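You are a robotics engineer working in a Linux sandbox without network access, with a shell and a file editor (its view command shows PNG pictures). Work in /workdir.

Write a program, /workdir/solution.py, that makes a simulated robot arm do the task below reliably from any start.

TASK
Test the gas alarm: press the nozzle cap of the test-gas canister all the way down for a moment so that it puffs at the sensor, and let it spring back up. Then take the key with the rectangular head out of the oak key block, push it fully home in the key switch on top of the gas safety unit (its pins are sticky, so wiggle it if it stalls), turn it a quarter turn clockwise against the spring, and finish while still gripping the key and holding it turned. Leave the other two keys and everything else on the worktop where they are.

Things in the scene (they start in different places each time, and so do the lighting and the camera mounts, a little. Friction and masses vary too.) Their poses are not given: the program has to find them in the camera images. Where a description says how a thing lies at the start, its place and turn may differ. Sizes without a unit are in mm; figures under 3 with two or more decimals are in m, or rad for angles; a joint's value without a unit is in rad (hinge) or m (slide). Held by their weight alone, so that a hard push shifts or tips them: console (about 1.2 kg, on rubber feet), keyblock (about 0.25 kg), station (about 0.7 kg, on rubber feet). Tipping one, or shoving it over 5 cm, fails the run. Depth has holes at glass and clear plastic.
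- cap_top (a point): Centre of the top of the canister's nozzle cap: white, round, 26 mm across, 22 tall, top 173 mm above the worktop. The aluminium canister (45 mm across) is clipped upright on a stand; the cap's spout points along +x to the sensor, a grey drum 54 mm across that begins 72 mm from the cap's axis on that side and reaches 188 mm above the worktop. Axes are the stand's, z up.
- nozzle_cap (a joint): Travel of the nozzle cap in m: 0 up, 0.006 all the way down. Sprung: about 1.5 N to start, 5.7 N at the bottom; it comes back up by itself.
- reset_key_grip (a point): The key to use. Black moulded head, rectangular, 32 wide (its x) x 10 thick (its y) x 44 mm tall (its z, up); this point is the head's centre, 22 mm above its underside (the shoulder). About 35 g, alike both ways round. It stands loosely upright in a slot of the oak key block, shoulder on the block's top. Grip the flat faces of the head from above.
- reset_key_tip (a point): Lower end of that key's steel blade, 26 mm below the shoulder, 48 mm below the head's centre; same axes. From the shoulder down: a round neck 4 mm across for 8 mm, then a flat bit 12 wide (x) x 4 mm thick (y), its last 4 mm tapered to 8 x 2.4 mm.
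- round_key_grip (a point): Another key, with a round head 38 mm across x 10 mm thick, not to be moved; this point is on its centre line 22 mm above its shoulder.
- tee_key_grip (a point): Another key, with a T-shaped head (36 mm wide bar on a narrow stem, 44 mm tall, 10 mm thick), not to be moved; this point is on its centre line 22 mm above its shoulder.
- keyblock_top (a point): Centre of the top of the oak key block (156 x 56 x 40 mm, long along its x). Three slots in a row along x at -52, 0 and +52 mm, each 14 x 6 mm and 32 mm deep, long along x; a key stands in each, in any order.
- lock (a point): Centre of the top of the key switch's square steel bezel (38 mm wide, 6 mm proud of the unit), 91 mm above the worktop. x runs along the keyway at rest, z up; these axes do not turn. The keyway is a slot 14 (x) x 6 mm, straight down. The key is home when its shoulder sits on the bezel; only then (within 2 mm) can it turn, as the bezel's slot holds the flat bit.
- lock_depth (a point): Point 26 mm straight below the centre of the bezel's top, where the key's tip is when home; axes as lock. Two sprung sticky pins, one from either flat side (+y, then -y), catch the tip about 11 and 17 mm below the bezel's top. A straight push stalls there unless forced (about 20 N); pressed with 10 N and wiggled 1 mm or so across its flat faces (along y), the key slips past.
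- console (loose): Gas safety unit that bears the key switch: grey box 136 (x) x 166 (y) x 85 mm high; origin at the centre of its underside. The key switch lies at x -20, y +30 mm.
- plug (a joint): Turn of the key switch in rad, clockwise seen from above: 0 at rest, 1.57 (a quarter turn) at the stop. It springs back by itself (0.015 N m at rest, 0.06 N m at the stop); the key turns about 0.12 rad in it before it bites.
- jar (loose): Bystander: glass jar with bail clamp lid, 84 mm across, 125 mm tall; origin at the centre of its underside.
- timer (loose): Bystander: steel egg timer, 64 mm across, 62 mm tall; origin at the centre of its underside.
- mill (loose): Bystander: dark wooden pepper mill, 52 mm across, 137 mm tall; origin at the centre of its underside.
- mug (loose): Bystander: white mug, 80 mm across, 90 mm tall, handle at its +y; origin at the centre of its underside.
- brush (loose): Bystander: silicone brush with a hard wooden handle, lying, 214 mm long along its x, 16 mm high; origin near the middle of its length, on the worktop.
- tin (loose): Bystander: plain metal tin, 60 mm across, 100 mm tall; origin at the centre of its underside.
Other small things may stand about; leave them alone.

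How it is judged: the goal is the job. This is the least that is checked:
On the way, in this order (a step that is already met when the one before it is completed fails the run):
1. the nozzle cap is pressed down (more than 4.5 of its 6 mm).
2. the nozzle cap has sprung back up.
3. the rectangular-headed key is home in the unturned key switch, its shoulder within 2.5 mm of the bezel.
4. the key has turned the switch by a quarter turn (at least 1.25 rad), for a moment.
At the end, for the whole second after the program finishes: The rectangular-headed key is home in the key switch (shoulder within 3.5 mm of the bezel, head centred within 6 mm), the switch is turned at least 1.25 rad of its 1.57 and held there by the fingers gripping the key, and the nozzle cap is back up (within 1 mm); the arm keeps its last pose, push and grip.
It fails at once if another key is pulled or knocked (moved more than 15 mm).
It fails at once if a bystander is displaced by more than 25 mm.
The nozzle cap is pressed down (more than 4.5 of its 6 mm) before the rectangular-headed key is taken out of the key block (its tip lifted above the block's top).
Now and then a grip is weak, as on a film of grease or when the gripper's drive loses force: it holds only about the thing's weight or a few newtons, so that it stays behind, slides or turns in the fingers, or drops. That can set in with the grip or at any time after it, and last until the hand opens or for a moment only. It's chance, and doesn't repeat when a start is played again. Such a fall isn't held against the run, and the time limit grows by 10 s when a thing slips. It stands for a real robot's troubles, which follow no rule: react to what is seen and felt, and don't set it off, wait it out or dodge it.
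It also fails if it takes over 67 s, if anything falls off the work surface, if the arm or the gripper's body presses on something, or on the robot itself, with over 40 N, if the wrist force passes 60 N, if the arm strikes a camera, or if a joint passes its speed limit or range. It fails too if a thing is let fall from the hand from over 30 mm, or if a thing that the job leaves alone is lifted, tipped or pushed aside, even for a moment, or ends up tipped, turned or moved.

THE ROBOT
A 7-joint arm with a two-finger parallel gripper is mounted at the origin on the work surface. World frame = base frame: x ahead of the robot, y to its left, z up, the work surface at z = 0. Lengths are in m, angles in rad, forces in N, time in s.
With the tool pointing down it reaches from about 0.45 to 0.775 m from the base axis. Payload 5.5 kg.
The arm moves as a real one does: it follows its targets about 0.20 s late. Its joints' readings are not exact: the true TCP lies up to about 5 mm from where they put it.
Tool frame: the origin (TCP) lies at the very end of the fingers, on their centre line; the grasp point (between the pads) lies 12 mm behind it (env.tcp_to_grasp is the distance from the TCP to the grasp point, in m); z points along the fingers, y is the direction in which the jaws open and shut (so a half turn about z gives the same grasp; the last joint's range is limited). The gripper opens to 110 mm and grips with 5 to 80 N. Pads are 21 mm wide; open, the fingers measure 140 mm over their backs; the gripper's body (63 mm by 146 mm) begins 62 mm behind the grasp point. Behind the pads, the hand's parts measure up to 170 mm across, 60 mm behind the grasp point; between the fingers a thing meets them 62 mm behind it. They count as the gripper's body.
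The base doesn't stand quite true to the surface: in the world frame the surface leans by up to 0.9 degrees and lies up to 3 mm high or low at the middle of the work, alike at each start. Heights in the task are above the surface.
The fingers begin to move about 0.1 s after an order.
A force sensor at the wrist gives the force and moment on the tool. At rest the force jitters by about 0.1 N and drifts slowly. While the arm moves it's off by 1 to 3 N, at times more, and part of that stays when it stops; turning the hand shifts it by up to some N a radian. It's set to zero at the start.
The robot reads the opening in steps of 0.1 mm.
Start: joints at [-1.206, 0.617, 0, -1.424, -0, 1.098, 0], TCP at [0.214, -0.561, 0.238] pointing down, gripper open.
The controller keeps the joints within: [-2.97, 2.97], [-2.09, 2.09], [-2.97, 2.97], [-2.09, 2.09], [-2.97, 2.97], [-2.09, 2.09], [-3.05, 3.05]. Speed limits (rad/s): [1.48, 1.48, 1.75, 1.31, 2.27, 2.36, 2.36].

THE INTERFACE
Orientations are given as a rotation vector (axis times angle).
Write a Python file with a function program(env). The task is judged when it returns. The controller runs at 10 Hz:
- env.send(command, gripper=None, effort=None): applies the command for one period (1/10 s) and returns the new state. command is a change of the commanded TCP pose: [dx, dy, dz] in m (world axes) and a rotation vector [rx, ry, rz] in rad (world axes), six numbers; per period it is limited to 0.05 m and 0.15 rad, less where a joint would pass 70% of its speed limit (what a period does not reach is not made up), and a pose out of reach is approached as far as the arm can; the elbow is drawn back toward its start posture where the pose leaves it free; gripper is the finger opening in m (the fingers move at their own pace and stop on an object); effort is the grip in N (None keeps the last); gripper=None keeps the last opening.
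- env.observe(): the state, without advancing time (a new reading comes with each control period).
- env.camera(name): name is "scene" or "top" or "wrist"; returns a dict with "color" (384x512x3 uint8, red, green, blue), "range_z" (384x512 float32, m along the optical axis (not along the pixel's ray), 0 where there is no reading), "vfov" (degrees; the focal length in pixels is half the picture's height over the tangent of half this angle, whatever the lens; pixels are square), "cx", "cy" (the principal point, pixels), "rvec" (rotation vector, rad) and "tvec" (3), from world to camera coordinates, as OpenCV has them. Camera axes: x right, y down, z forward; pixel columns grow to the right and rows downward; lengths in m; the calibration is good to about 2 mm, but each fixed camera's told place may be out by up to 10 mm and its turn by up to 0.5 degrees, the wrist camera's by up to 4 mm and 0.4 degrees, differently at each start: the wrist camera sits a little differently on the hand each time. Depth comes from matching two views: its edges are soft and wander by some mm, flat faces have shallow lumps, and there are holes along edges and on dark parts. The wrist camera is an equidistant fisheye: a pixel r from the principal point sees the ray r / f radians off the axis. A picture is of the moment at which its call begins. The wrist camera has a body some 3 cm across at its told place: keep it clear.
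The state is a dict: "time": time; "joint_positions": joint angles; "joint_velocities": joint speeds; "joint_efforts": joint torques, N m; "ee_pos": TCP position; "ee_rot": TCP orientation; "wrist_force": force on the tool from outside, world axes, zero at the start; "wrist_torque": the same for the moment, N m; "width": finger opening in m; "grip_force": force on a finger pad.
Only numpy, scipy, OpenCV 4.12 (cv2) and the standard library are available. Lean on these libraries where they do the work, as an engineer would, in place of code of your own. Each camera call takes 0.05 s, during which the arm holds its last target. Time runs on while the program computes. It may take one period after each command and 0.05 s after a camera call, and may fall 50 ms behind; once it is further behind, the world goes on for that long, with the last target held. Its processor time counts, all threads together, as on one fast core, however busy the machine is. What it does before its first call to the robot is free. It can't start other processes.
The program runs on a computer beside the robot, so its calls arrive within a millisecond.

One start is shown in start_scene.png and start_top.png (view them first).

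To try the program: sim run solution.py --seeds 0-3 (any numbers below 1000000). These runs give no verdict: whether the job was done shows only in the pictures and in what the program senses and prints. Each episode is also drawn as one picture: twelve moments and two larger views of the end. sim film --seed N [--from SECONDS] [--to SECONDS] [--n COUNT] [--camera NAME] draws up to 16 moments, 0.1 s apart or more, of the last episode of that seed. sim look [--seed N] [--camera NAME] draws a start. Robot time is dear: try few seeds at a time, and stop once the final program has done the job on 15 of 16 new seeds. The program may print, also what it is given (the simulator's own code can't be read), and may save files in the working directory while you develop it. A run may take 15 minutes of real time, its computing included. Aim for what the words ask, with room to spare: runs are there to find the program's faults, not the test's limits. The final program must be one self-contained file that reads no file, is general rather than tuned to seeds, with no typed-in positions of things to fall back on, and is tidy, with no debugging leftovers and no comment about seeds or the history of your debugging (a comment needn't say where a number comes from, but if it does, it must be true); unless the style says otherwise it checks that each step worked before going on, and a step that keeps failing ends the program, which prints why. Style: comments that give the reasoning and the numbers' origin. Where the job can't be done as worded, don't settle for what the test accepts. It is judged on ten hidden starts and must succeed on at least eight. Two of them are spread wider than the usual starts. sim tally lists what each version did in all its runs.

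View /workdir/start_scene.png

View /workdir/start_top.png

```bash
cd /workdir; ls -la; sim --help; sim run --help; sim look --help; sim film --help; nproc; python3 -c "import numpy, scipy, cv2; print(numpy.__version__, scipy.__version__, cv2.__version__)"; python3 -c "import matplotlib"
```

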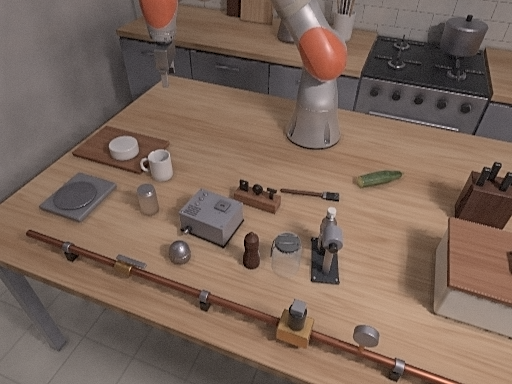

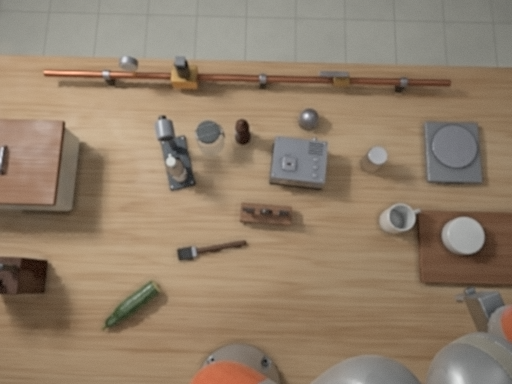

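```text
total 552
drwxr-xr-x  3 agent agent   4096 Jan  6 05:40 .
drwxr-xr-x 23 root  root    4096 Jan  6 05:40 ..
drwxr-xr-x  2 agent agent   4096 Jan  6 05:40 pics
-rw-r--r--  1 agent agent 303416 Jan  1  1970 start_scene.png
-rw-r--r--  1 agent agent 242740 Jan  1  1970 start_top.png
usage: sim [-h] {run,look,film,tally} ...

positional arguments:
  {run,look,film,tally}

options:
  -h, --help            show this help message and exit
usage: sim run [-h] [--seeds SEEDS] [--film] program

positional arguments:
  program

options:
  -h, --help     show this help message and exit
  --seeds SEEDS
  --film
usage: sim look [-h] [--seed SEED] [--camera CAMERA]

options:
  -h, --help       show this help message and exit
  --seed SEED
  --camera CAMERA
usage: sim film [-h] [--seed SEED] [--from START] [--to STOP] [--n N]
                [--camera CAMERA]

options:
  -h, --help       show this help message and exit
  --seed SEED
  --from START
  --to STOP
  --n N
  --camera CAMERA
4
2.3.5 1.16.1 4.12.0
Traceback (most recent call last):
  File "<string>", line 1, in <module>
    import matplotlib
ModuleNotFoundError: No module named 'matplotlib'
```

```bash
cd /workdir; sim look --seed 1; sim look --seed 1 --camera wrist; sim look --seed 2 --camera top; sim look --seed 3 --camera top; ls pics; sim tally
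```

```text
picture: /workdir/pics/look_1.png
picture: /workdir/pics/look_2.png
picture: /workdir/pics/look_3.png
picture: /workdir/pics/look_4.png
look_1.png
look_2.png
look_3.png
look_4.png
no runs yet
```

View /workdir/pics/look_1.png

View /workdir/pics/look_2.png

View /workdir/pics/look_3.png

View /workdir/pics/look_4.png

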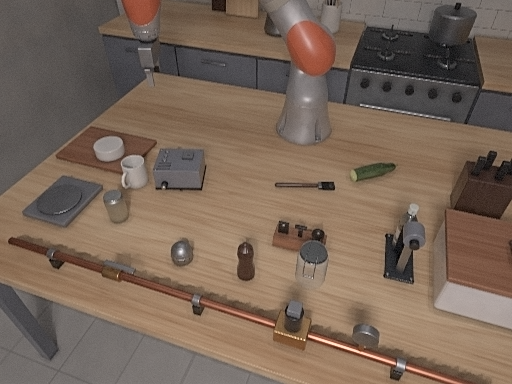

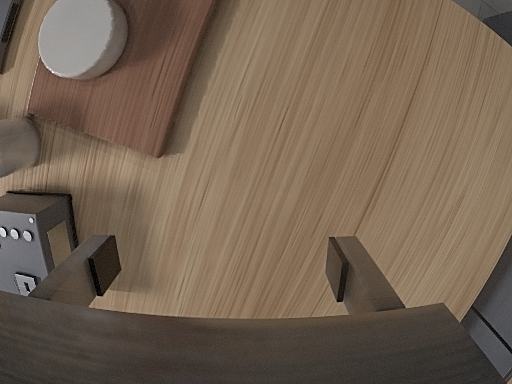

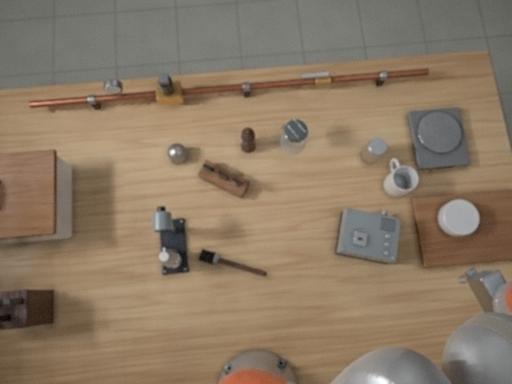

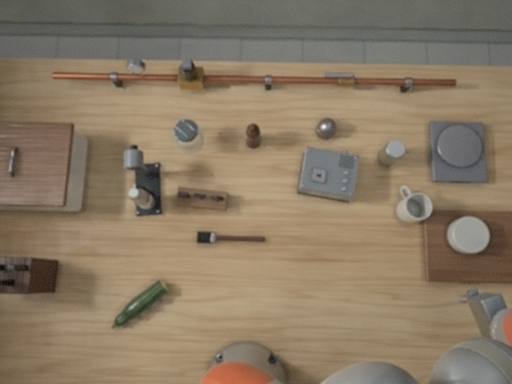

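```bash
cd /workdir; mkdir -p dev data; cat > dev/grab.py <<'E'
import numpy as np, pickle, time, os
def program(env):
    d={n:env.camera(n) for n in ("scene","top","wrist")}
    d['top2']=env.camera('top')
    d['s']=env.observe()
    k=len([f for f in os.listdir('data') if f.startswith('start')])
    pickle.dump(d,open('data/start_%d.pkl'%time.time_ns(),'wb'))
    if k==0: print(d['s'], [a for a in dir(env) if not a.startswith('_')], env.tcp_to_grasp)
    for n in ("scene","top","wrist"): print(n,{k:v for k,v in d[n].items() if k not in('color','range_z')})
E
time sim run dev/grab.py --seeds 0-7; ls data pics
```

```text
seed 0: ran (1.5 s)
  peaks (forces smoothed over 0.04 s; joint_speed as a share of its limit): {'wrist_N': 0.04, 'joint_speed': 0.0}
  printed:
    scene {'vfov': 53.59908309743727, 'cx': 258.46206301607504, 'cy': 188.0686906176905, 'rvec': array([ 1.42416559,  2.07259441, -0.89561421]), 'tvec': array([ 0.21445582, -0.25188976,  1.67733413])}
    top {'vfov': 47.77481184949739, 'cx': 253.2747393547975, 'cy': 193.79087648700656, 'rvec': array([ 2.07916826, -2.13586262,  0.22264688]), 'tvec': array([-0.02601927,  0.58418023,  1.24171405])}
    wrist {'vfov': 63.891244760691436, 'cx': 253.1280277278595, 'cy': 191.6218676873278, 'rvec': array([-0.55481272,  3.00923045,  0.43539579]), 'tvec': array([-0.01402072,  0.5379098 ,  0.55139143])}
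seed 1: ran (1.5 s)
  peaks (forces smoothed over 0.04 s; joint_speed as a share of its limit): {'wrist_N': 0.04, 'joint_speed': 0.0}
  printed:
    {'time': 0.2, 'joint_positions': array([-1.20601577e+00,  6.17301956e-01,  1.28172508e-06, -1.42441022e+00,
            6.03528351e-06,  1.09830078e+00,  7.13324776e-06]), 'joint_velocities': array([-0.00244613, -0.00011488, -0.00030104,  0.00068788, -0.000727  ,
            0.00084759, -0.00123178]), 'joint_efforts': array([ 1.62203283e-01, -6.00369072e+01, -3.23524682e-01,  2.48715009e+01,
           -6.07006636e-01, -4.03377918e-02, -5.92307130e-03]), 'ee_pos': array([ 0.21405606, -0.56053979,  0.23750542]), 'ee_rot': array([ 1.78093906e+00,  2.58643836e+00, -1.39874460e-03]), 'wrist_force': array([-0.03502643, -0.03428009, -0.07842409]), 'wrist_torque': array([ 0.00408841,  0.00057739, -0.00741194]), 'grip_force': 0.0, 'width': 0.110544} ['PlanningError', 'camera', 'observe', 'send', 'tcp_to_grasp'] 0.0125
    scene {'vfov': 53.59908309743727, 'cx': 258.46206301607504, 'cy': 188.0686906176905, 'rvec': array([ 1.44658375,  2.03702764, -0.89806586]), 'tvec': array([ 0.19884284, -0.26358901,  1.65513836])}
    top {'vfov': 47.77481184949739, 'cx': 253.2747393547975, 'cy': 193.79087648700656, 'rvec': array([ 2.05892745, -2.14221967,  0.221199  ]), 'tvec': array([1.51588665e-04, 5.73205550e-01, 1.26131024e+00])}
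    wrist {'vfov': 63.891244760691436, 'cx': 253.1280277278595, 'cy': 191.6218676873278, 'rvec': array([-0.55481272,  3.00923045,  0.43539579]), 'tvec': array([-0.01402586,  0.53790904,  0.5513923 ])}
seed 2: ran (1.5 s)
  peaks (forces smoothed over 0.04 s; joint_speed as a share of its limit): {'wrist_N': 0.04, 'joint_speed': 0.0}
  printed:
    scene {'vfov': 53.59908309743727, 'cx': 258.46206301607504, 'cy': 188.0686906176905, 'rvec': array([ 1.43848708,  2.06733736, -0.92655337]), 'tvec': array([ 0.23316582, -0.26786508,  1.67800054])}
    top {'vfov': 47.77481184949739, 'cx': 253.2747393547975, 'cy': 193.79087648700656, 'rvec': array([ 2.00777089, -2.20770365,  0.24108043]), 'tvec': array([0.01454466, 0.58826053, 1.26966299])}
    wrist {'vfov': 63.891244760691436, 'cx': 253.1280277278595, 'cy': 191.6218676873278, 'rvec': array([-0.55481272,  3.00923045,  0.43539579]), 'tvec': array([-0.01403511,  0.53790917,  0.55139517])}
seed 3: ran (1.5 s)
  peaks (forces smoothed over 0.04 s; joint_speed as a share of its limit): {'wrist_N': 0.04, 'joint_speed': 0.0}
  printed:
    scene {'vfov': 53.59908309743727, 'cx': 258.46206301607504, 'cy': 188.0686906176905, 'rvec': array([ 1.43996493,  2.06630089, -0.91391036]), 'tvec': array([ 0.23545585, -0.27089243,  1.67680087])}
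    top {'vfov': 47.77481184949739, 'cx': 253.2747393547975, 'cy': 193.79087648700656, 'rvec': array([ 2.14272623, -2.09485564,  0.19190935]), 'tvec': array([-0.03039014,  0.56207713,  1.28231325])}
    wrist {'vfov': 63.891244760691436, 'cx': 253.1280277278595, 'cy': 191.6218676873278, 'rvec': array([-0.55481272,  3.00923045,  0.43539579]), 'tvec': array([-0.01402505,  0.53790846,  0.55139153])}
seed 4: ran (1.5 s)
  peaks (forces smoothed over 0.04 s; joint_speed as a share of its limit): {'wrist_N': 0.04, 'joint_speed': 0.0}
  printed:
    scene {'vfov': 53.59908309743727, 'cx': 258.46206301607504, 'cy': 188.0686906176905, 'rvec': array([ 1.43821493,  2.03604037, -0.93090681]), 'tvec': array([ 0.19309359, -0.23064103,  1.69110306])}
    top {'vfov': 47.77481184949739, 'cx': 253.2747393547975, 'cy': 193.79087648700656, 'rvec': array([ 2.17868197, -2.01559547,  0.22330925]), 'tvec': array([-0.0619539 ,  0.57602567,  1.25884903])}
    wrist {'vfov': 63.891244760691436, 'cx': 253.1280277278595, 'cy': 191.6218676873278, 'rvec': array([-0.55481272,  3.00923045,  0.43539579]), 'tvec': array([-0.01402494,  0.53790928,  0.55139224])}
seed 5: ran (1.5 s)
  peaks (forces smoothed over 0.04 s; joint_speed as a share of its limit): {'wrist_N': 0.04, 'joint_speed': 0.0}
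  printed:
    scene {'vfov': 53.59908309743727, 'cx': 258.46206301607504, 'cy': 188.0686906176905, 'rvec': array([ 1.40079387,  2.08074109, -0.90709945]), 'tvec': array([ 0.24754386, -0.24605534,  1.67078669])}
    top {'vfov': 47.77481184949739, 'cx': 253.2747393547975, 'cy': 193.79087648700656, 'rvec': array([ 2.00406683, -2.21581356,  0.22791742]), 'tvec': array([0.01769774, 0.57245527, 1.25287956])}
    wrist {'vfov': 63.891244760691436, 'cx': 253.1280277278595, 'cy': 191.6218676873278, 'rvec': array([-0.55481272,  3.00923045,  0.43539579]), 'tvec': array([-0.01403192,  0.53790939,  0.55139443])}
seed 6: ran (1.5 s)
  peaks (forces smoothed over 0.04 s; joint_speed as a share of its limit): {'wrist_N': 0.04, 'joint_speed': 0.0}
  printed:
    scene {'vfov': 53.59908309743727, 'cx': 258.46206301607504, 'cy': 188.0686906176905, 'rvec': array([ 1.4434679 ,  2.06288625, -0.89431537]), 'tvec': array([ 0.2069269 , -0.26599406,  1.6735133 ])}
    top {'vfov': 47.77481184949739, 'cx': 253.2747393547975, 'cy': 193.79087648700656, 'rvec': array([ 2.14106298, -2.0916895 ,  0.21313029]), 'tvec': array([-0.05634494,  0.58356832,  1.2588658 ])}
    wrist {'vfov': 63.891244760691436, 'cx': 253.1280277278595, 'cy': 191.6218676873278, 'rvec': array([-0.55481272,  3.00923045,  0.43539579]), 'tvec': array([-0.01402524,  0.53790858,  0.55139169])}
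seed 7: ran (1.5 s)
  peaks (forces smoothed over 0.04 s; joint_speed as a share of its limit): {'wrist_N': 0.04, 'joint_speed': 0.0}
  printed:
    scene {'vfov': 53.59908309743727, 'cx': 258.46206301607504, 'cy': 188.0686906176905, 'rvec': array([ 1.45588426,  2.04498191, -0.92608695]), 'tvec': array([ 0.21934905, -0.25579499,  1.64406733])}
    top {'vfov': 47.77481184949739, 'cx': 253.2747393547975, 'cy': 193.79087648700656, 'rvec': array([ 2.19896527, -1.98735579,  0.23426884]), 'tvec': array([-0.07382757,  0.57529863,  1.24054661])}
    wrist {'vfov': 63.891244760691436, 'cx': 253.1280277278595, 'cy': 191.6218676873278, 'rvec': array([-0.55481272,  3.00923045,  0.43539579]), 'tvec': array([-0.01402818,  0.53790694,  0.55139108])}
8 run
data:
start_1799214071483838791.pkl
start_1799214071487058743.pkl
start_1799214071782130504.pkl
start_1799214072136620497.pkl
start_1799214075616196476.pkl
start_1799214075618187018.pkl
start_1799214075737179133.pkl
start_1799214076050972797.pkl

pics:
look_1.png
look_2.png
look_3.png
look_4.png

real	0m7.958s
user	0m0.019s
sys	0m0.008s
```

```bash
cd /workdir; cat > dev/lib.py <<'E'
import numpy as np, cv2, pickle, glob
from scipy.spatial.transform import Rotation as Rot
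def rays(c,fish):
    h,w=c['range_z'].shape
    f=h/2/np.tan(np.radians(c['vfov'])/2)
    u,v=np.meshgrid(np.arange(w)-c['cx'],np.arange(h)-c['cy'])
    if fish:
        r=np.hypot(u,v)+1e-9; s=np.tan(np.minimum(r/f,1.5))/r
        return np.dstack([u*s,v*s,np.ones_like(u)])
    return np.dstack([u/f,v/f,np.ones_like(u)])
def cloud(c,fish=False):
    P=rays(c,fish)*c['range_z'][...,None]
    R=Rot.from_rotvec(c['rvec']).as_matrix()
    return (P-c['tvec'])@R, c['range_z']>0
def cmap(z,lo,hi,ok=None):
    im=cv2.applyColorMap(np.uint8(np.clip((np.nan_to_num(z)-lo)/(hi-lo),0,1)*255),cv2.COLORMAP_TURBO)
    if ok is not None: im[~ok]=0
    return im
E
cat > dev/v1.py <<'E'
from lib import *
fs=sorted(glob.glob('data/start*'))
rows=[]
for f in fs:
    d=pickle.load(open(f,'rb'))
    P,ok=cloud(d['top'])
    rows.append(np.hstack([d['top']['color'][...,::-1],cmap(P[...,2],-0.02,0.2,ok)])[40:300])
cv2.imwrite('pics/a.png',np.hstack([np.vstack(rows[:4]),np.vstack(rows[4:])]))
d=pickle.load(open(fs[0],'rb'))
c=d['wrist'];s=d['s']
R=Rot.from_rotvec(c['rvec']).as_matrix();Re=Rot.from_rotvec(s['ee_rot']).as_matrix()
print(Re, Re.T@(-R.T@c['tvec']-s['ee_pos']), Re.T@R.T)
P,ok=cloud(c,True);P2,ok2=cloud(d['scene'])
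for n in ('top','scene'):
    c2=d[n];print(-Rot.from_rotvec(c2['rvec']).as_matrix().T@c2['tvec'])
cv2.imwrite('pics/b.png',np.vstack([np.hstack([c['color'][...,::-1],cmap(P[...,2],-0.02,0.35,ok)]),np.hstack([d['scene']['color'][...,::-1],cmap(P2[...,2],-0.02,0.2,ok2)])]))
print(np.std((d['top']['range_z']-d['top2']['range_z'])[200:230,100:130]))
E
python3 dev/v1.py
```

View /workdir/pics/a.png

View /workdir/pics/b.png

```text
[[-3.56735597e-01  9.34205218e-01  5.69263425e-04]
 [ 9.34204056e-01  3.56736051e-01 -1.47357501e-03]
 [-1.57969825e-03  6.13154035e-06 -9.99998752e-01]] [-0.07225562 -0.01462879 -0.13881392] [[ 2.83914834e-04  9.58597802e-01  2.84763365e-01]
 [-9.99999384e-01 -3.35263809e-05  1.10987933e-03]
 [ 1.07347498e-03 -2.84763505e-01  9.58597201e-01]]
[ 0.28404364 -0.02983675  1.35569064]
[1.39906696 0.25877787 0.90782503]
0.1365707
```

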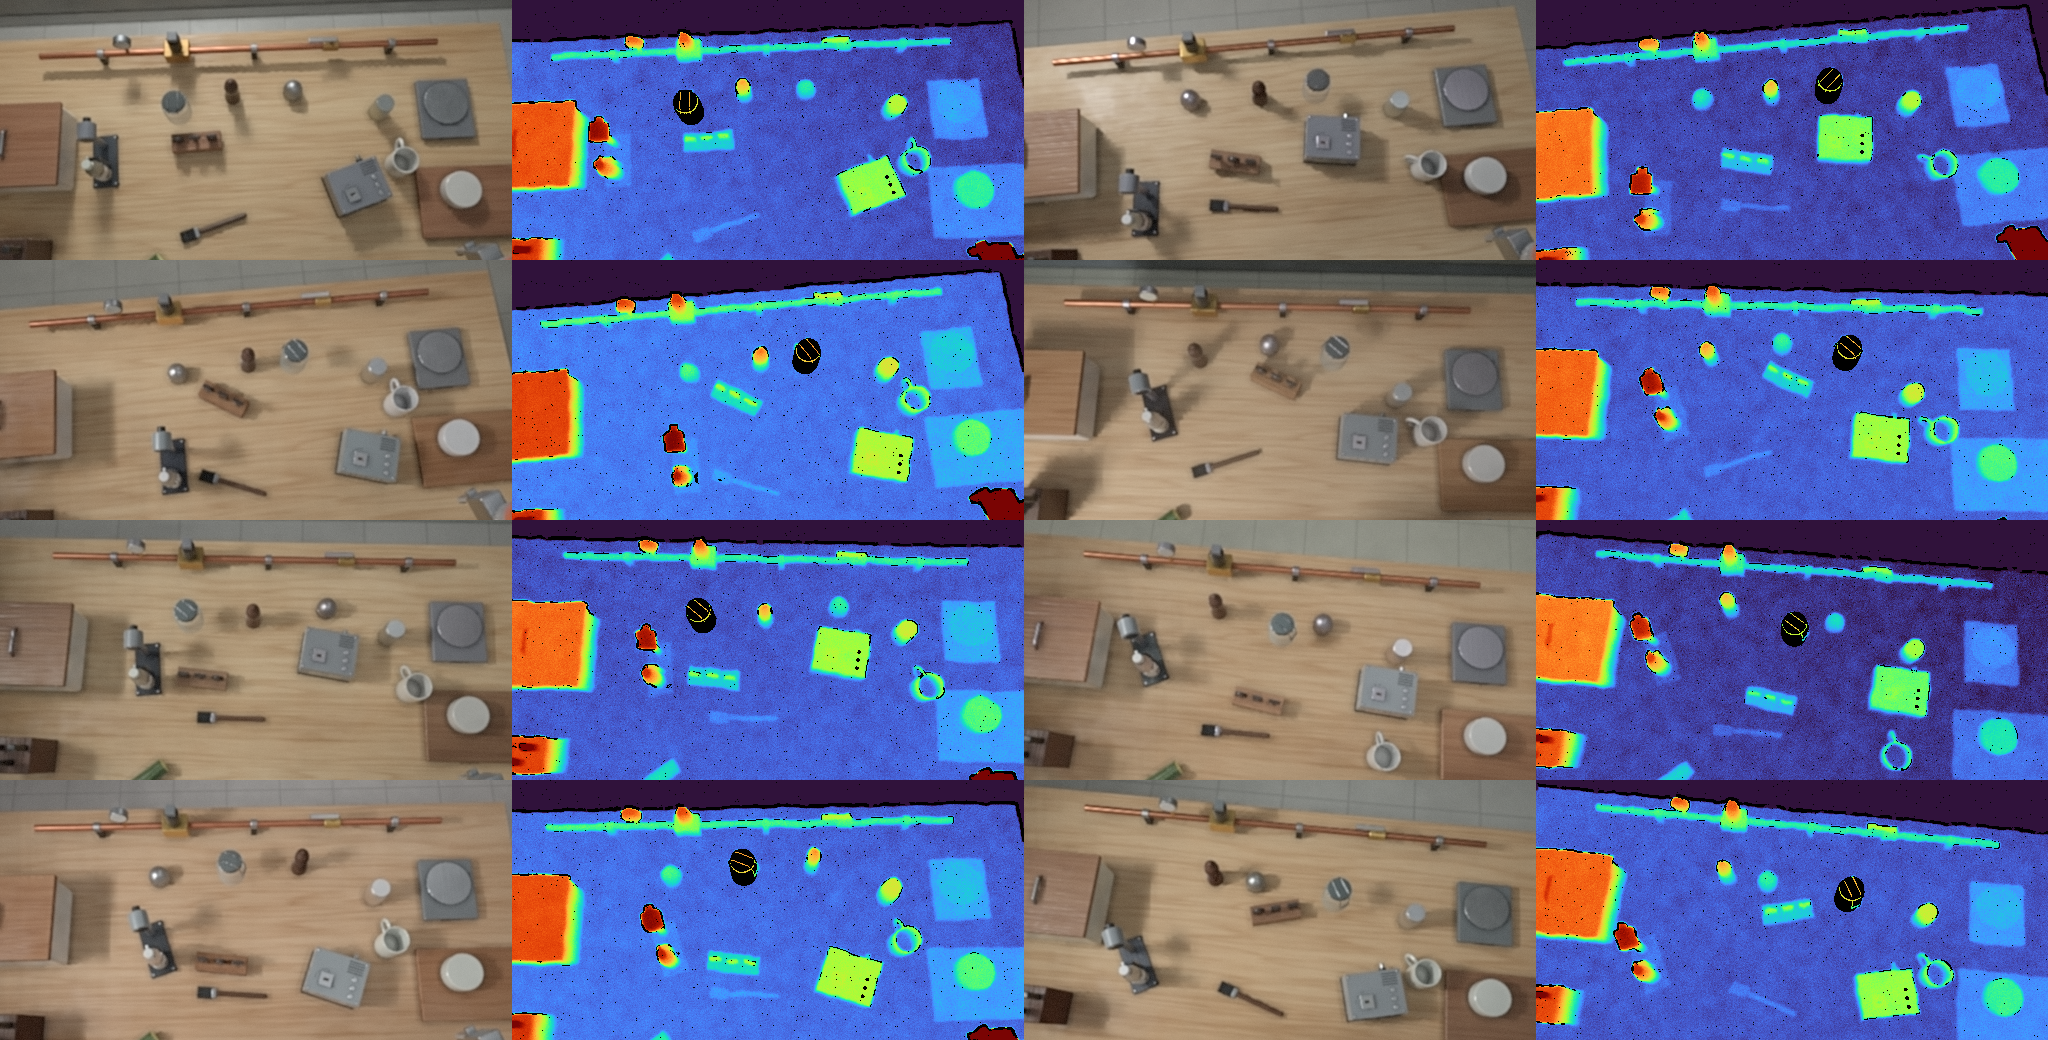

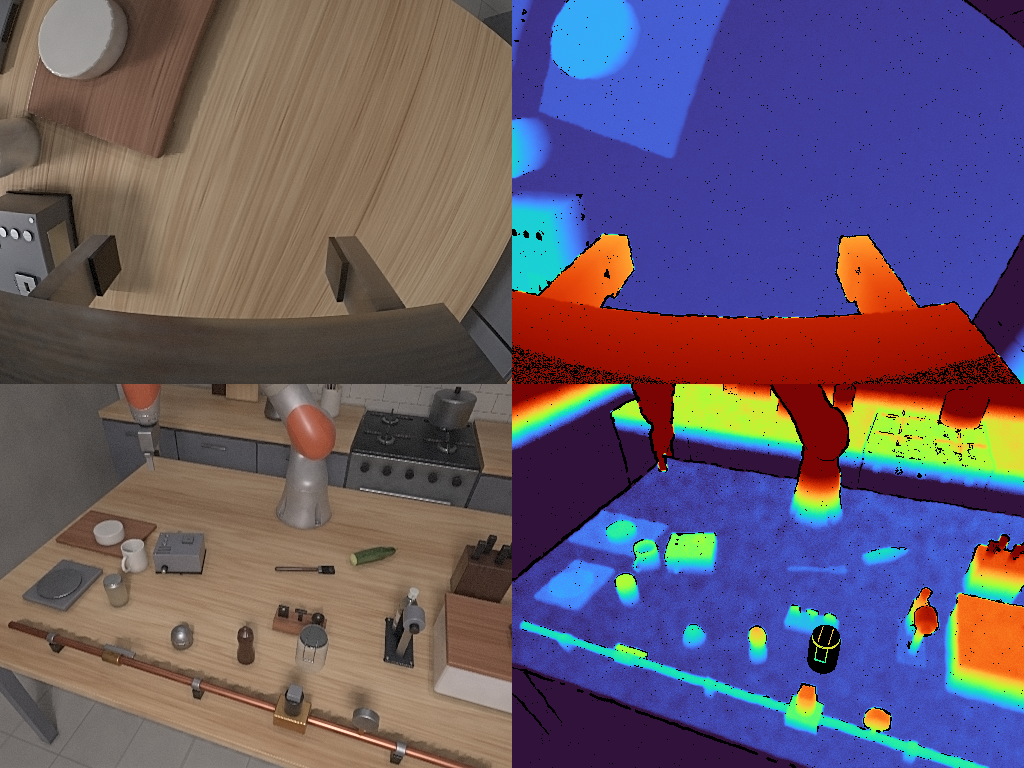

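```bash
cd /workdir; cat > dev/coarse.py <<'E'
from lib import *
CELL=0.004; X0,Y0,NX,NY=0.15,-0.75,200,375
def fit_plane(P,tol=(0.02,0.008,0.004)):
    A=np.c_[P[:,:2],np.ones(len(P))]
    c=np.array([0,0,np.median(P[:,2])])
    for t in tol:
        k=np.abs(P[:,2]-A@c)<t
        c=np.linalg.lstsq(A[k],P[k,2],rcond=None)[0]
    return c
def height_map(cam):
    P,ok=cloud(cam); P=P[ok]
    r=np.hypot(P[:,0],P[:,1])
    c=fit_plane(P[(r>0.3)&(r<0.8)&(P[:,0]>0.25)&(np.abs(P[:,2])<0.04)][::5])
    z=P[:,2]-P[:,:2]@c[:2]-c[2]
    i=np.round((P[:,0]-X0)/CELL).astype(int); j=np.round((P[:,1]-Y0)/CELL).astype(int)
    k=(i>=0)&(i<NX)&(j>=0)&(j<NY)&(z<0.3)
    H=np.full((NX,NY),-1,np.float32)
    np.maximum.at(H,(i[k],j[k]),z[k])
    H=np.where(H<-0.5,cv2.medianBlur(H,3),H)
    return H,c
def match(layers,angles,half):
    g=np.arange(-half,half+1)*CELL
    gx,gy=np.meshgrid(g,g,indexing='ij')
    X,Y=np.meshgrid(X0+CELL*np.arange(NX),Y0+CELL*np.arange(NY),indexing='ij')
    r=np.hypot(X,Y); reach=(r>0.38)&(r<0.86)
    best=(-1e9,)
    for a in angles:
        x=gx*np.cos(a)+gy*np.sin(a); y=-gx*np.sin(a)+gy*np.cos(a)
        S=0
        for m,shape,w in layers:
            k=shape(x,y).astype(np.float32)
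            S=S+cv2.filter2D(m.astype(np.float32),-1,k*(w/k.sum()),borderType=cv2.BORDER_CONSTANT)
        S=np.where(reach,S,-9); i=np.unravel_index(S.argmax(),S.shape)
        if S[i]>best[0]: best=(float(S[i]),np.array([X[i],Y[i]]),a)
    return best
def box(a,b): return lambda x,y:(np.abs(x)<a)&(np.abs(y)<b)
def rim(a,b,w): return lambda x,y:box(a+w,b+w)(x,y)&~box(a,b)(x,y)
def disc(r,cx=0): return lambda x,y:np.hypot(x-cx,y)<r
def survey(cam):
    H,c=height_map(cam)
    half=np.radians(np.arange(-90,90,5))
    con=match([(np.abs(H-0.085)<0.014,box(.066,.081),1),(H>0.06,rim(.072,.087,.014),-1)],half,34)
    blk=match([((H>0.028)&(H<0.09),box(.076,.026),1),(H>0.025,rim(.084,.034,.014),-1),((H>0.05)&(H<0.09),box(.07,.006),.5),(H>0.055,lambda x,y:box(.076,.028)(x,y)&(np.abs(y)>.016),-.5)],half,28)
    cap=match([((H>0.15)&(H<0.185),disc(.012),1),((H>0.165)&(H<0.2),disc(.02,.097),1),(H>0.14,lambda x,y:disc(.055)(x,y)&~disc(.03)(x,y),-2)],np.radians(np.arange(-180,180,10)),32)
    return H,c,con,blk,cap
if __name__=='__main__':
  import time
  ims=[]
  for f in sorted(glob.glob('data/start*')):
    d=pickle.load(open(f,'rb'));t=time.process_time()
    H,c,*o=survey(d['top']); print(round(time.process_time()-t,2),c.round(4),[(round(s,2),p.round(3),round(np.degrees(a))) for s,p,a in o])
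    im=cmap(H,-0.02,0.2)
    for s,p,a in o:
        q=((p-[X0,Y0])/CELL)[::-1]; cv2.arrowedLine(im,tuple(q.astype(int)),tuple((q+20*np.array([np.sin(a),np.cos(a)])).astype(int)),(255,255,255))
    ims.append(im[::-1,::-1])
  cv2.imwrite('pics/a.png',np.hstack([np.vstack(ims[:4]),np.vstack(ims[4:8])]))
E
python3 dev/coarse.py
```

View /workdir/pics/a.png

```text
1.23 [-0.0067  0.0092  0.0065] [(0.93, array([ 0.466, -0.33 ]), 20), (1.38, array([0.63 , 0.154]), -85), (1.99, array([0.534, 0.442]), 0)]
1.07 [-0.0004  0.0041  0.0122] [(0.96, array([ 0.426, -0.374]), -15), (1.39, array([0.654, 0.046]), 60), (2.0, array([0.414, 0.218]), 0)]
1.08 [-0.0062 -0.0025  0.0066] [(0.96, array([ 0.634, -0.246]), -10), (1.37, array([0.55 , 0.142]), 85), (2.0, array([0.538, 0.318]), 0)]
1.07 [-0.0067  0.0042  0.0125] [(0.95, array([ 0.446, -0.282]), -20), (1.36, array([0.502, 0.058]), 80), (1.97, array([0.51 , 0.242]), 20)]
1.09 [-0.0058  0.0038 -0.0004] [(0.94, array([ 0.606, -0.21 ]), -10), (1.39, array([0.57 , 0.094]), 75), (1.97, array([0.41 , 0.382]), 0)]
1.12 [-0.0022 -0.0013  0.0049] [(0.94, array([ 0.518, -0.314]), -5), (1.36, array([ 0.702, -0.034]), 65), (1.99, array([0.546, 0.314]), 20)]
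1.11 [-0.0063  0.0048 -0.0037] [(0.95, array([ 0.558, -0.354]), -5), (1.37, array([0.502, 0.034]), 80), (1.91, array([0.57 , 0.382]), 20)]
1.11 [ 0.0032  0.0022 -0.0001] [(0.93, array([ 0.43 , -0.318]), 15), (1.36, array([ 0.662, -0.002]), -75), (1.99, array([0.414, 0.382]), 30)]
```

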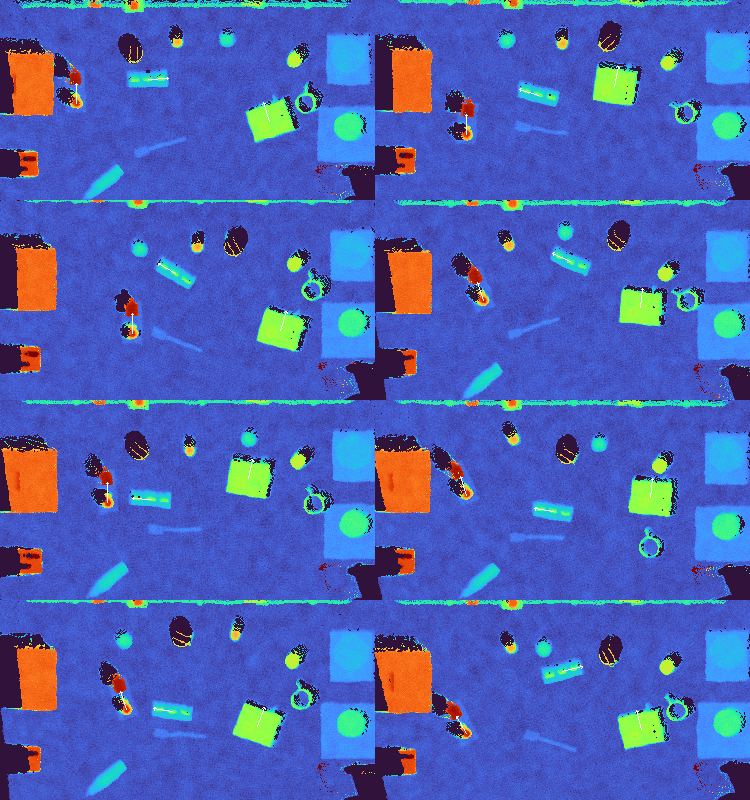

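```bash
cd /workdir; { cat dev/lib.py; sed -e '/^from lib/d' -e '/^if __name__/,$d' dev/coarse.py; cat <<'E'
import time
def Rdown(psi): return Rot.from_euler('z',psi)*Rot.from_euler('x',np.pi)
class Arm:
    def __init__(s,env):
        s.env=env; s.s=env.observe(); s.p=s.s['ee_pos'].copy(); s.R=Rot.from_rotvec(s.s['ee_rot']); s.log=[]
        x=s.R.as_matrix()[:,0]; s.psi=np.arctan2(x[1],x[0])%(2*np.pi)
    def step(s,p,psi,g=None,e=None):
        R=Rdown(psi)
        s.s=s.env.send(np.r_[p-s.p,(R*s.R.inv()).as_rotvec()],g,e); s.p=np.array(p);s.R=R;s.psi=psi
        s.log.append((s.p.copy(),psi,s.s))
    def move(s,p,psi=None,g=None,v=0.3,settle=5):
        psi=s.psi if psi is None else psi
        cy=lambda p,psi:np.array([np.hypot(*p[:2]),np.arctan2(p[1],p[0]),p[2],psi])
        a,b=cy(s.p,s.psi),cy(p,psi);d=b-a
        T=1.5*max(np.linalg.norm(p-s.p)/v,abs(d[1])/0.8,abs(d[3])/1.3,abs(d[3]-d[1])/1.4,abs(d[0])/0.17,abs(d[2])/0.2,0.3)
        n=int(np.ceil(T*10))
        for i in range(1,n+1):
            u=i/n;c=a+d*u*u*(3-2*u)
            s.step(np.array([c[0]*np.cos(c[1]),c[0]*np.sin(c[1]),c[2]]),c[3],g)
        for i in range(settle): s.step(s.p,s.psi)
def near(psi,ref,per=np.pi): return psi+per*np.round((ref-psi)/per)
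def program(env):
    A=Arm(env); D={}
    def snap(n): D[n]=(env.camera('wrist'),env.observe()); print(n,round(A.s['time'],1),((A.s['ee_pos']-A.p)*1e3).round(2),A.s['joint_positions'].round(2),A.s['wrist_force'].round(1))
    D['top']=env.camera('top')
    H,c,con,blk,cap=survey(D['top']); print(con,blk,cap)
    snap('open')
    u=lambda a:np.array([np.cos(a),np.sin(a)])
    psi=near(con[2],np.pi); lock=con[1]+0.02*u(psi)-0.03*u(psi+np.pi/2)
    A.move(np.r_[con[1],0.2],psi,g=0.06); snap('con')
    A.move(np.r_[lock+0.02*u(psi),0.115]); snap('lock')
    A.move(np.r_[lock+0.02*u(psi),0.24],settle=0)
    A.move(np.r_[cap[1],0.24],near(cap[2],np.pi),g=0.); snap('cap0')
    A.move(np.r_[cap[1]+0.02*u(A.psi),0.21]); snap('cap')
    psi=near(blk[2]+np.pi/2,np.pi)
    A.move(np.r_[blk[1],0.21],psi,g=0.11); snap('blk0')
    A.move(np.r_[blk[1]-0.02*u(psi),0.13]); snap('blk1')
    A.move(np.r_[blk[1],0.13],psi-np.pi/2,g=0.04); snap('blk2')
    D['log']=A.log
    pickle.dump(D,open('data/ex_%d.pkl'%(con[1][0]*1000),'wb'))
E
} > dev/ex.py; sim run dev/ex.py --seeds 0-2; ls data
```

```text
seed 0: ran (16.42 s, 1.18 s of it while the program computed)
  peaks (forces smoothed over 0.04 s; joint_speed as a share of its limit): {'wrist_N': 1.9, 'joint_speed': 0.45}
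  printed:
    (0.9548664689064026, array([ 0.446, -0.282]), np.float64(-0.3490658503988659)) (1.36753249168396, array([0.502, 0.058]), np.float64(1.3962634015954636)) (1.9343589544296265, array([0.514, 0.242]), np.float64(0.3490658503988659))
    open 0.0 [0. 0. 0.] [-1.21  0.62  0.   -1.42  0.    1.1   0.  ] [0. 0. 0.]
    con 3.7 [-0.05 -0.08 -0.01] [-0.69  0.53  0.17 -1.7  -0.11  0.93 -0.13] [-0.8  0.1 -0.3]
    lock 4.9 [ 0.03 -0.05  0.12] [-0.61  0.59  0.11 -1.88 -0.1   0.68 -0.09] [-0.5 -0.  -0.1]
    cap0 9.0 [ 0.02 -0.08 -0.01] [ 0.3   0.56  0.2  -1.53 -0.12  1.07  0.18] [-0.6 -0.5 -0.1]
    cap 10.0 [0.04 0.03 0.07] [ 0.34  0.55  0.14 -1.62 -0.09  0.97  0.16] [-0.7 -0.5  0. ]
    blk0 11.5 [0.03 0.18 0.  ] [ 0.14  0.46 -0.04 -1.76  0.02  0.92  0.27] [-0.6 -0.  -0.5]
    blk1 12.6 [-0.06  0.01  0.16] [ 0.12  0.63 -0.02 -1.75  0.02  0.77  0.26] [-0.4  0.  -0. ]
    blk2 15.1 [-0.01 -0.   -0.02] [ 0.32  0.61 -0.27 -1.81  0.22  0.76  1.68] [ 0.2 -0.1 -0. ]
seed 1: ran (18.44 s, 1.19 s of it while the program computed)
  peaks (forces smoothed over 0.04 s; joint_speed as a share of its limit): {'wrist_N': 1.55, 'joint_speed': 0.47}
  printed:
    (0.9224290251731873, array([ 0.466, -0.33 ]), np.float64(0.3490658503988659)) (1.3735768795013428, array([0.63 , 0.158]), np.float64(-1.5707963267948966)) (1.946842074394226, array([0.534, 0.446]), np.float64(0.0))
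    open 0.0 [0. 0. 0.] [-1.21  0.62  0.   -1.42  0.    1.1  -0.  ] [0. 0. 0.]
    con 3.6 [-0.06 -0.09  0.  ] [-0.8   0.62  0.26 -1.56 -0.18  0.99 -0.83] [ 0.3  0.9 -0.2]
    lock 4.8 [ 0.08 -0.02  0.14] [-0.76  0.66  0.15 -1.75 -0.14  0.74 -0.89] [0.3 0.7 0.2]
    cap0 10.3 [ 0.03 -0.07 -0.01] [ 0.68  0.84  0.04 -1.03 -0.03  1.28  0.71] [0.6 0.3 0. ]
    cap 11.3 [ 0.05 -0.    0.08] [ 0.7   0.83  0.03 -1.13 -0.02  1.19  0.73] [ 0.2  0.4 -0.1]
    blk0 13.5 [-0.02  0.1   0.  ] [ 0.25  0.76 -0.   -1.26  0.    1.13  0.24] [0.3 0.7 0.2]
    blk1 14.6 [-0.05  0.    0.17] [ 0.24  0.9  -0.   -1.23  0.    1.02  0.24] [0.2 0.8 0. ]
    blk2 17.1 [ 0.   -0.01 -0.  ] [ 0.38  0.87 -0.22 -1.3   0.2   0.99  1.69] [-0.  -0.  -0.1]
seed 2: ran (17.37 s, 1.23 s of it while the program computed)
  peaks (forces smoothed over 0.04 s; joint_speed as a share of its limit): {'wrist_N': 1.56, 'joint_speed': 0.47}
  printed:
    (0.9573438167572021, array([ 0.426, -0.374]), np.float64(-0.2617993877991494)) (1.3952287435531616, array([0.654, 0.046]), np.float64(1.0471975511965976)) (1.9600000381469727, array([0.414, 0.218]), np.float64(0.0))
    open 0.0 [0. 0. 0.] [-1.21  0.62  0.   -1.42 -0.    1.1   0.  ] [0. 0. 0.]
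    con 3.3 [-0.08 -0.1   0.01] [-0.85  0.6   0.18 -1.57 -0.12  0.98 -0.37] [ 0.2 -0.3  0.2]
    lock 4.6 [ 0.04 -0.06  0.13] [-0.78  0.64  0.1  -1.77 -0.09  0.73 -0.37] [0.4 0.4 0.5]
    cap0 8.9 [ 0.02 -0.07 -0.01] [ 0.32  0.35  0.21 -1.84 -0.09  0.96  0.56] [ 0.2 -0.2 -0.2]
    cap 10.0 [ 0.04 -0.    0.08] [ 0.38  0.36  0.15 -1.92 -0.07  0.86  0.57] [ 0.1 -0.2 -0.1]
    blk0 12.4 [-0.08  0.07 -0.01] [ 0.09  0.77 -0.04 -1.23  0.03  1.14  0.58] [ 0.1  0.  -0.1]
    blk1 13.6 [-0.05  0.01  0.15] [ 0.07  0.9  -0.02 -1.21  0.02  1.03  0.56] [-0.2 -0.2 -0. ]
    blk2 16.0 [-0.02 -0.01 -0.02] [ 0.2   0.88 -0.23 -1.28  0.21  1.01  2.04] [-0.2 -0.1  0.2]
seed 0 drawn, picture: /workdir/pics/film_11_0.png
seed 1 drawn, picture: /workdir/pics/film_11_1.png
seed 2 drawn, picture: /workdir/pics/film_11_2.png
3 run
ex_426.pkl
ex_445.pkl
ex_465.pkl
start_1799214071483838791.pkl
start_1799214071487058743.pkl
start_1799214071782130504.pkl
start_1799214072136620497.pkl
start_1799214075616196476.pkl
start_1799214075618187018.pkl
start_1799214075737179133.pkl
start_1799214076050972797.pkl
```

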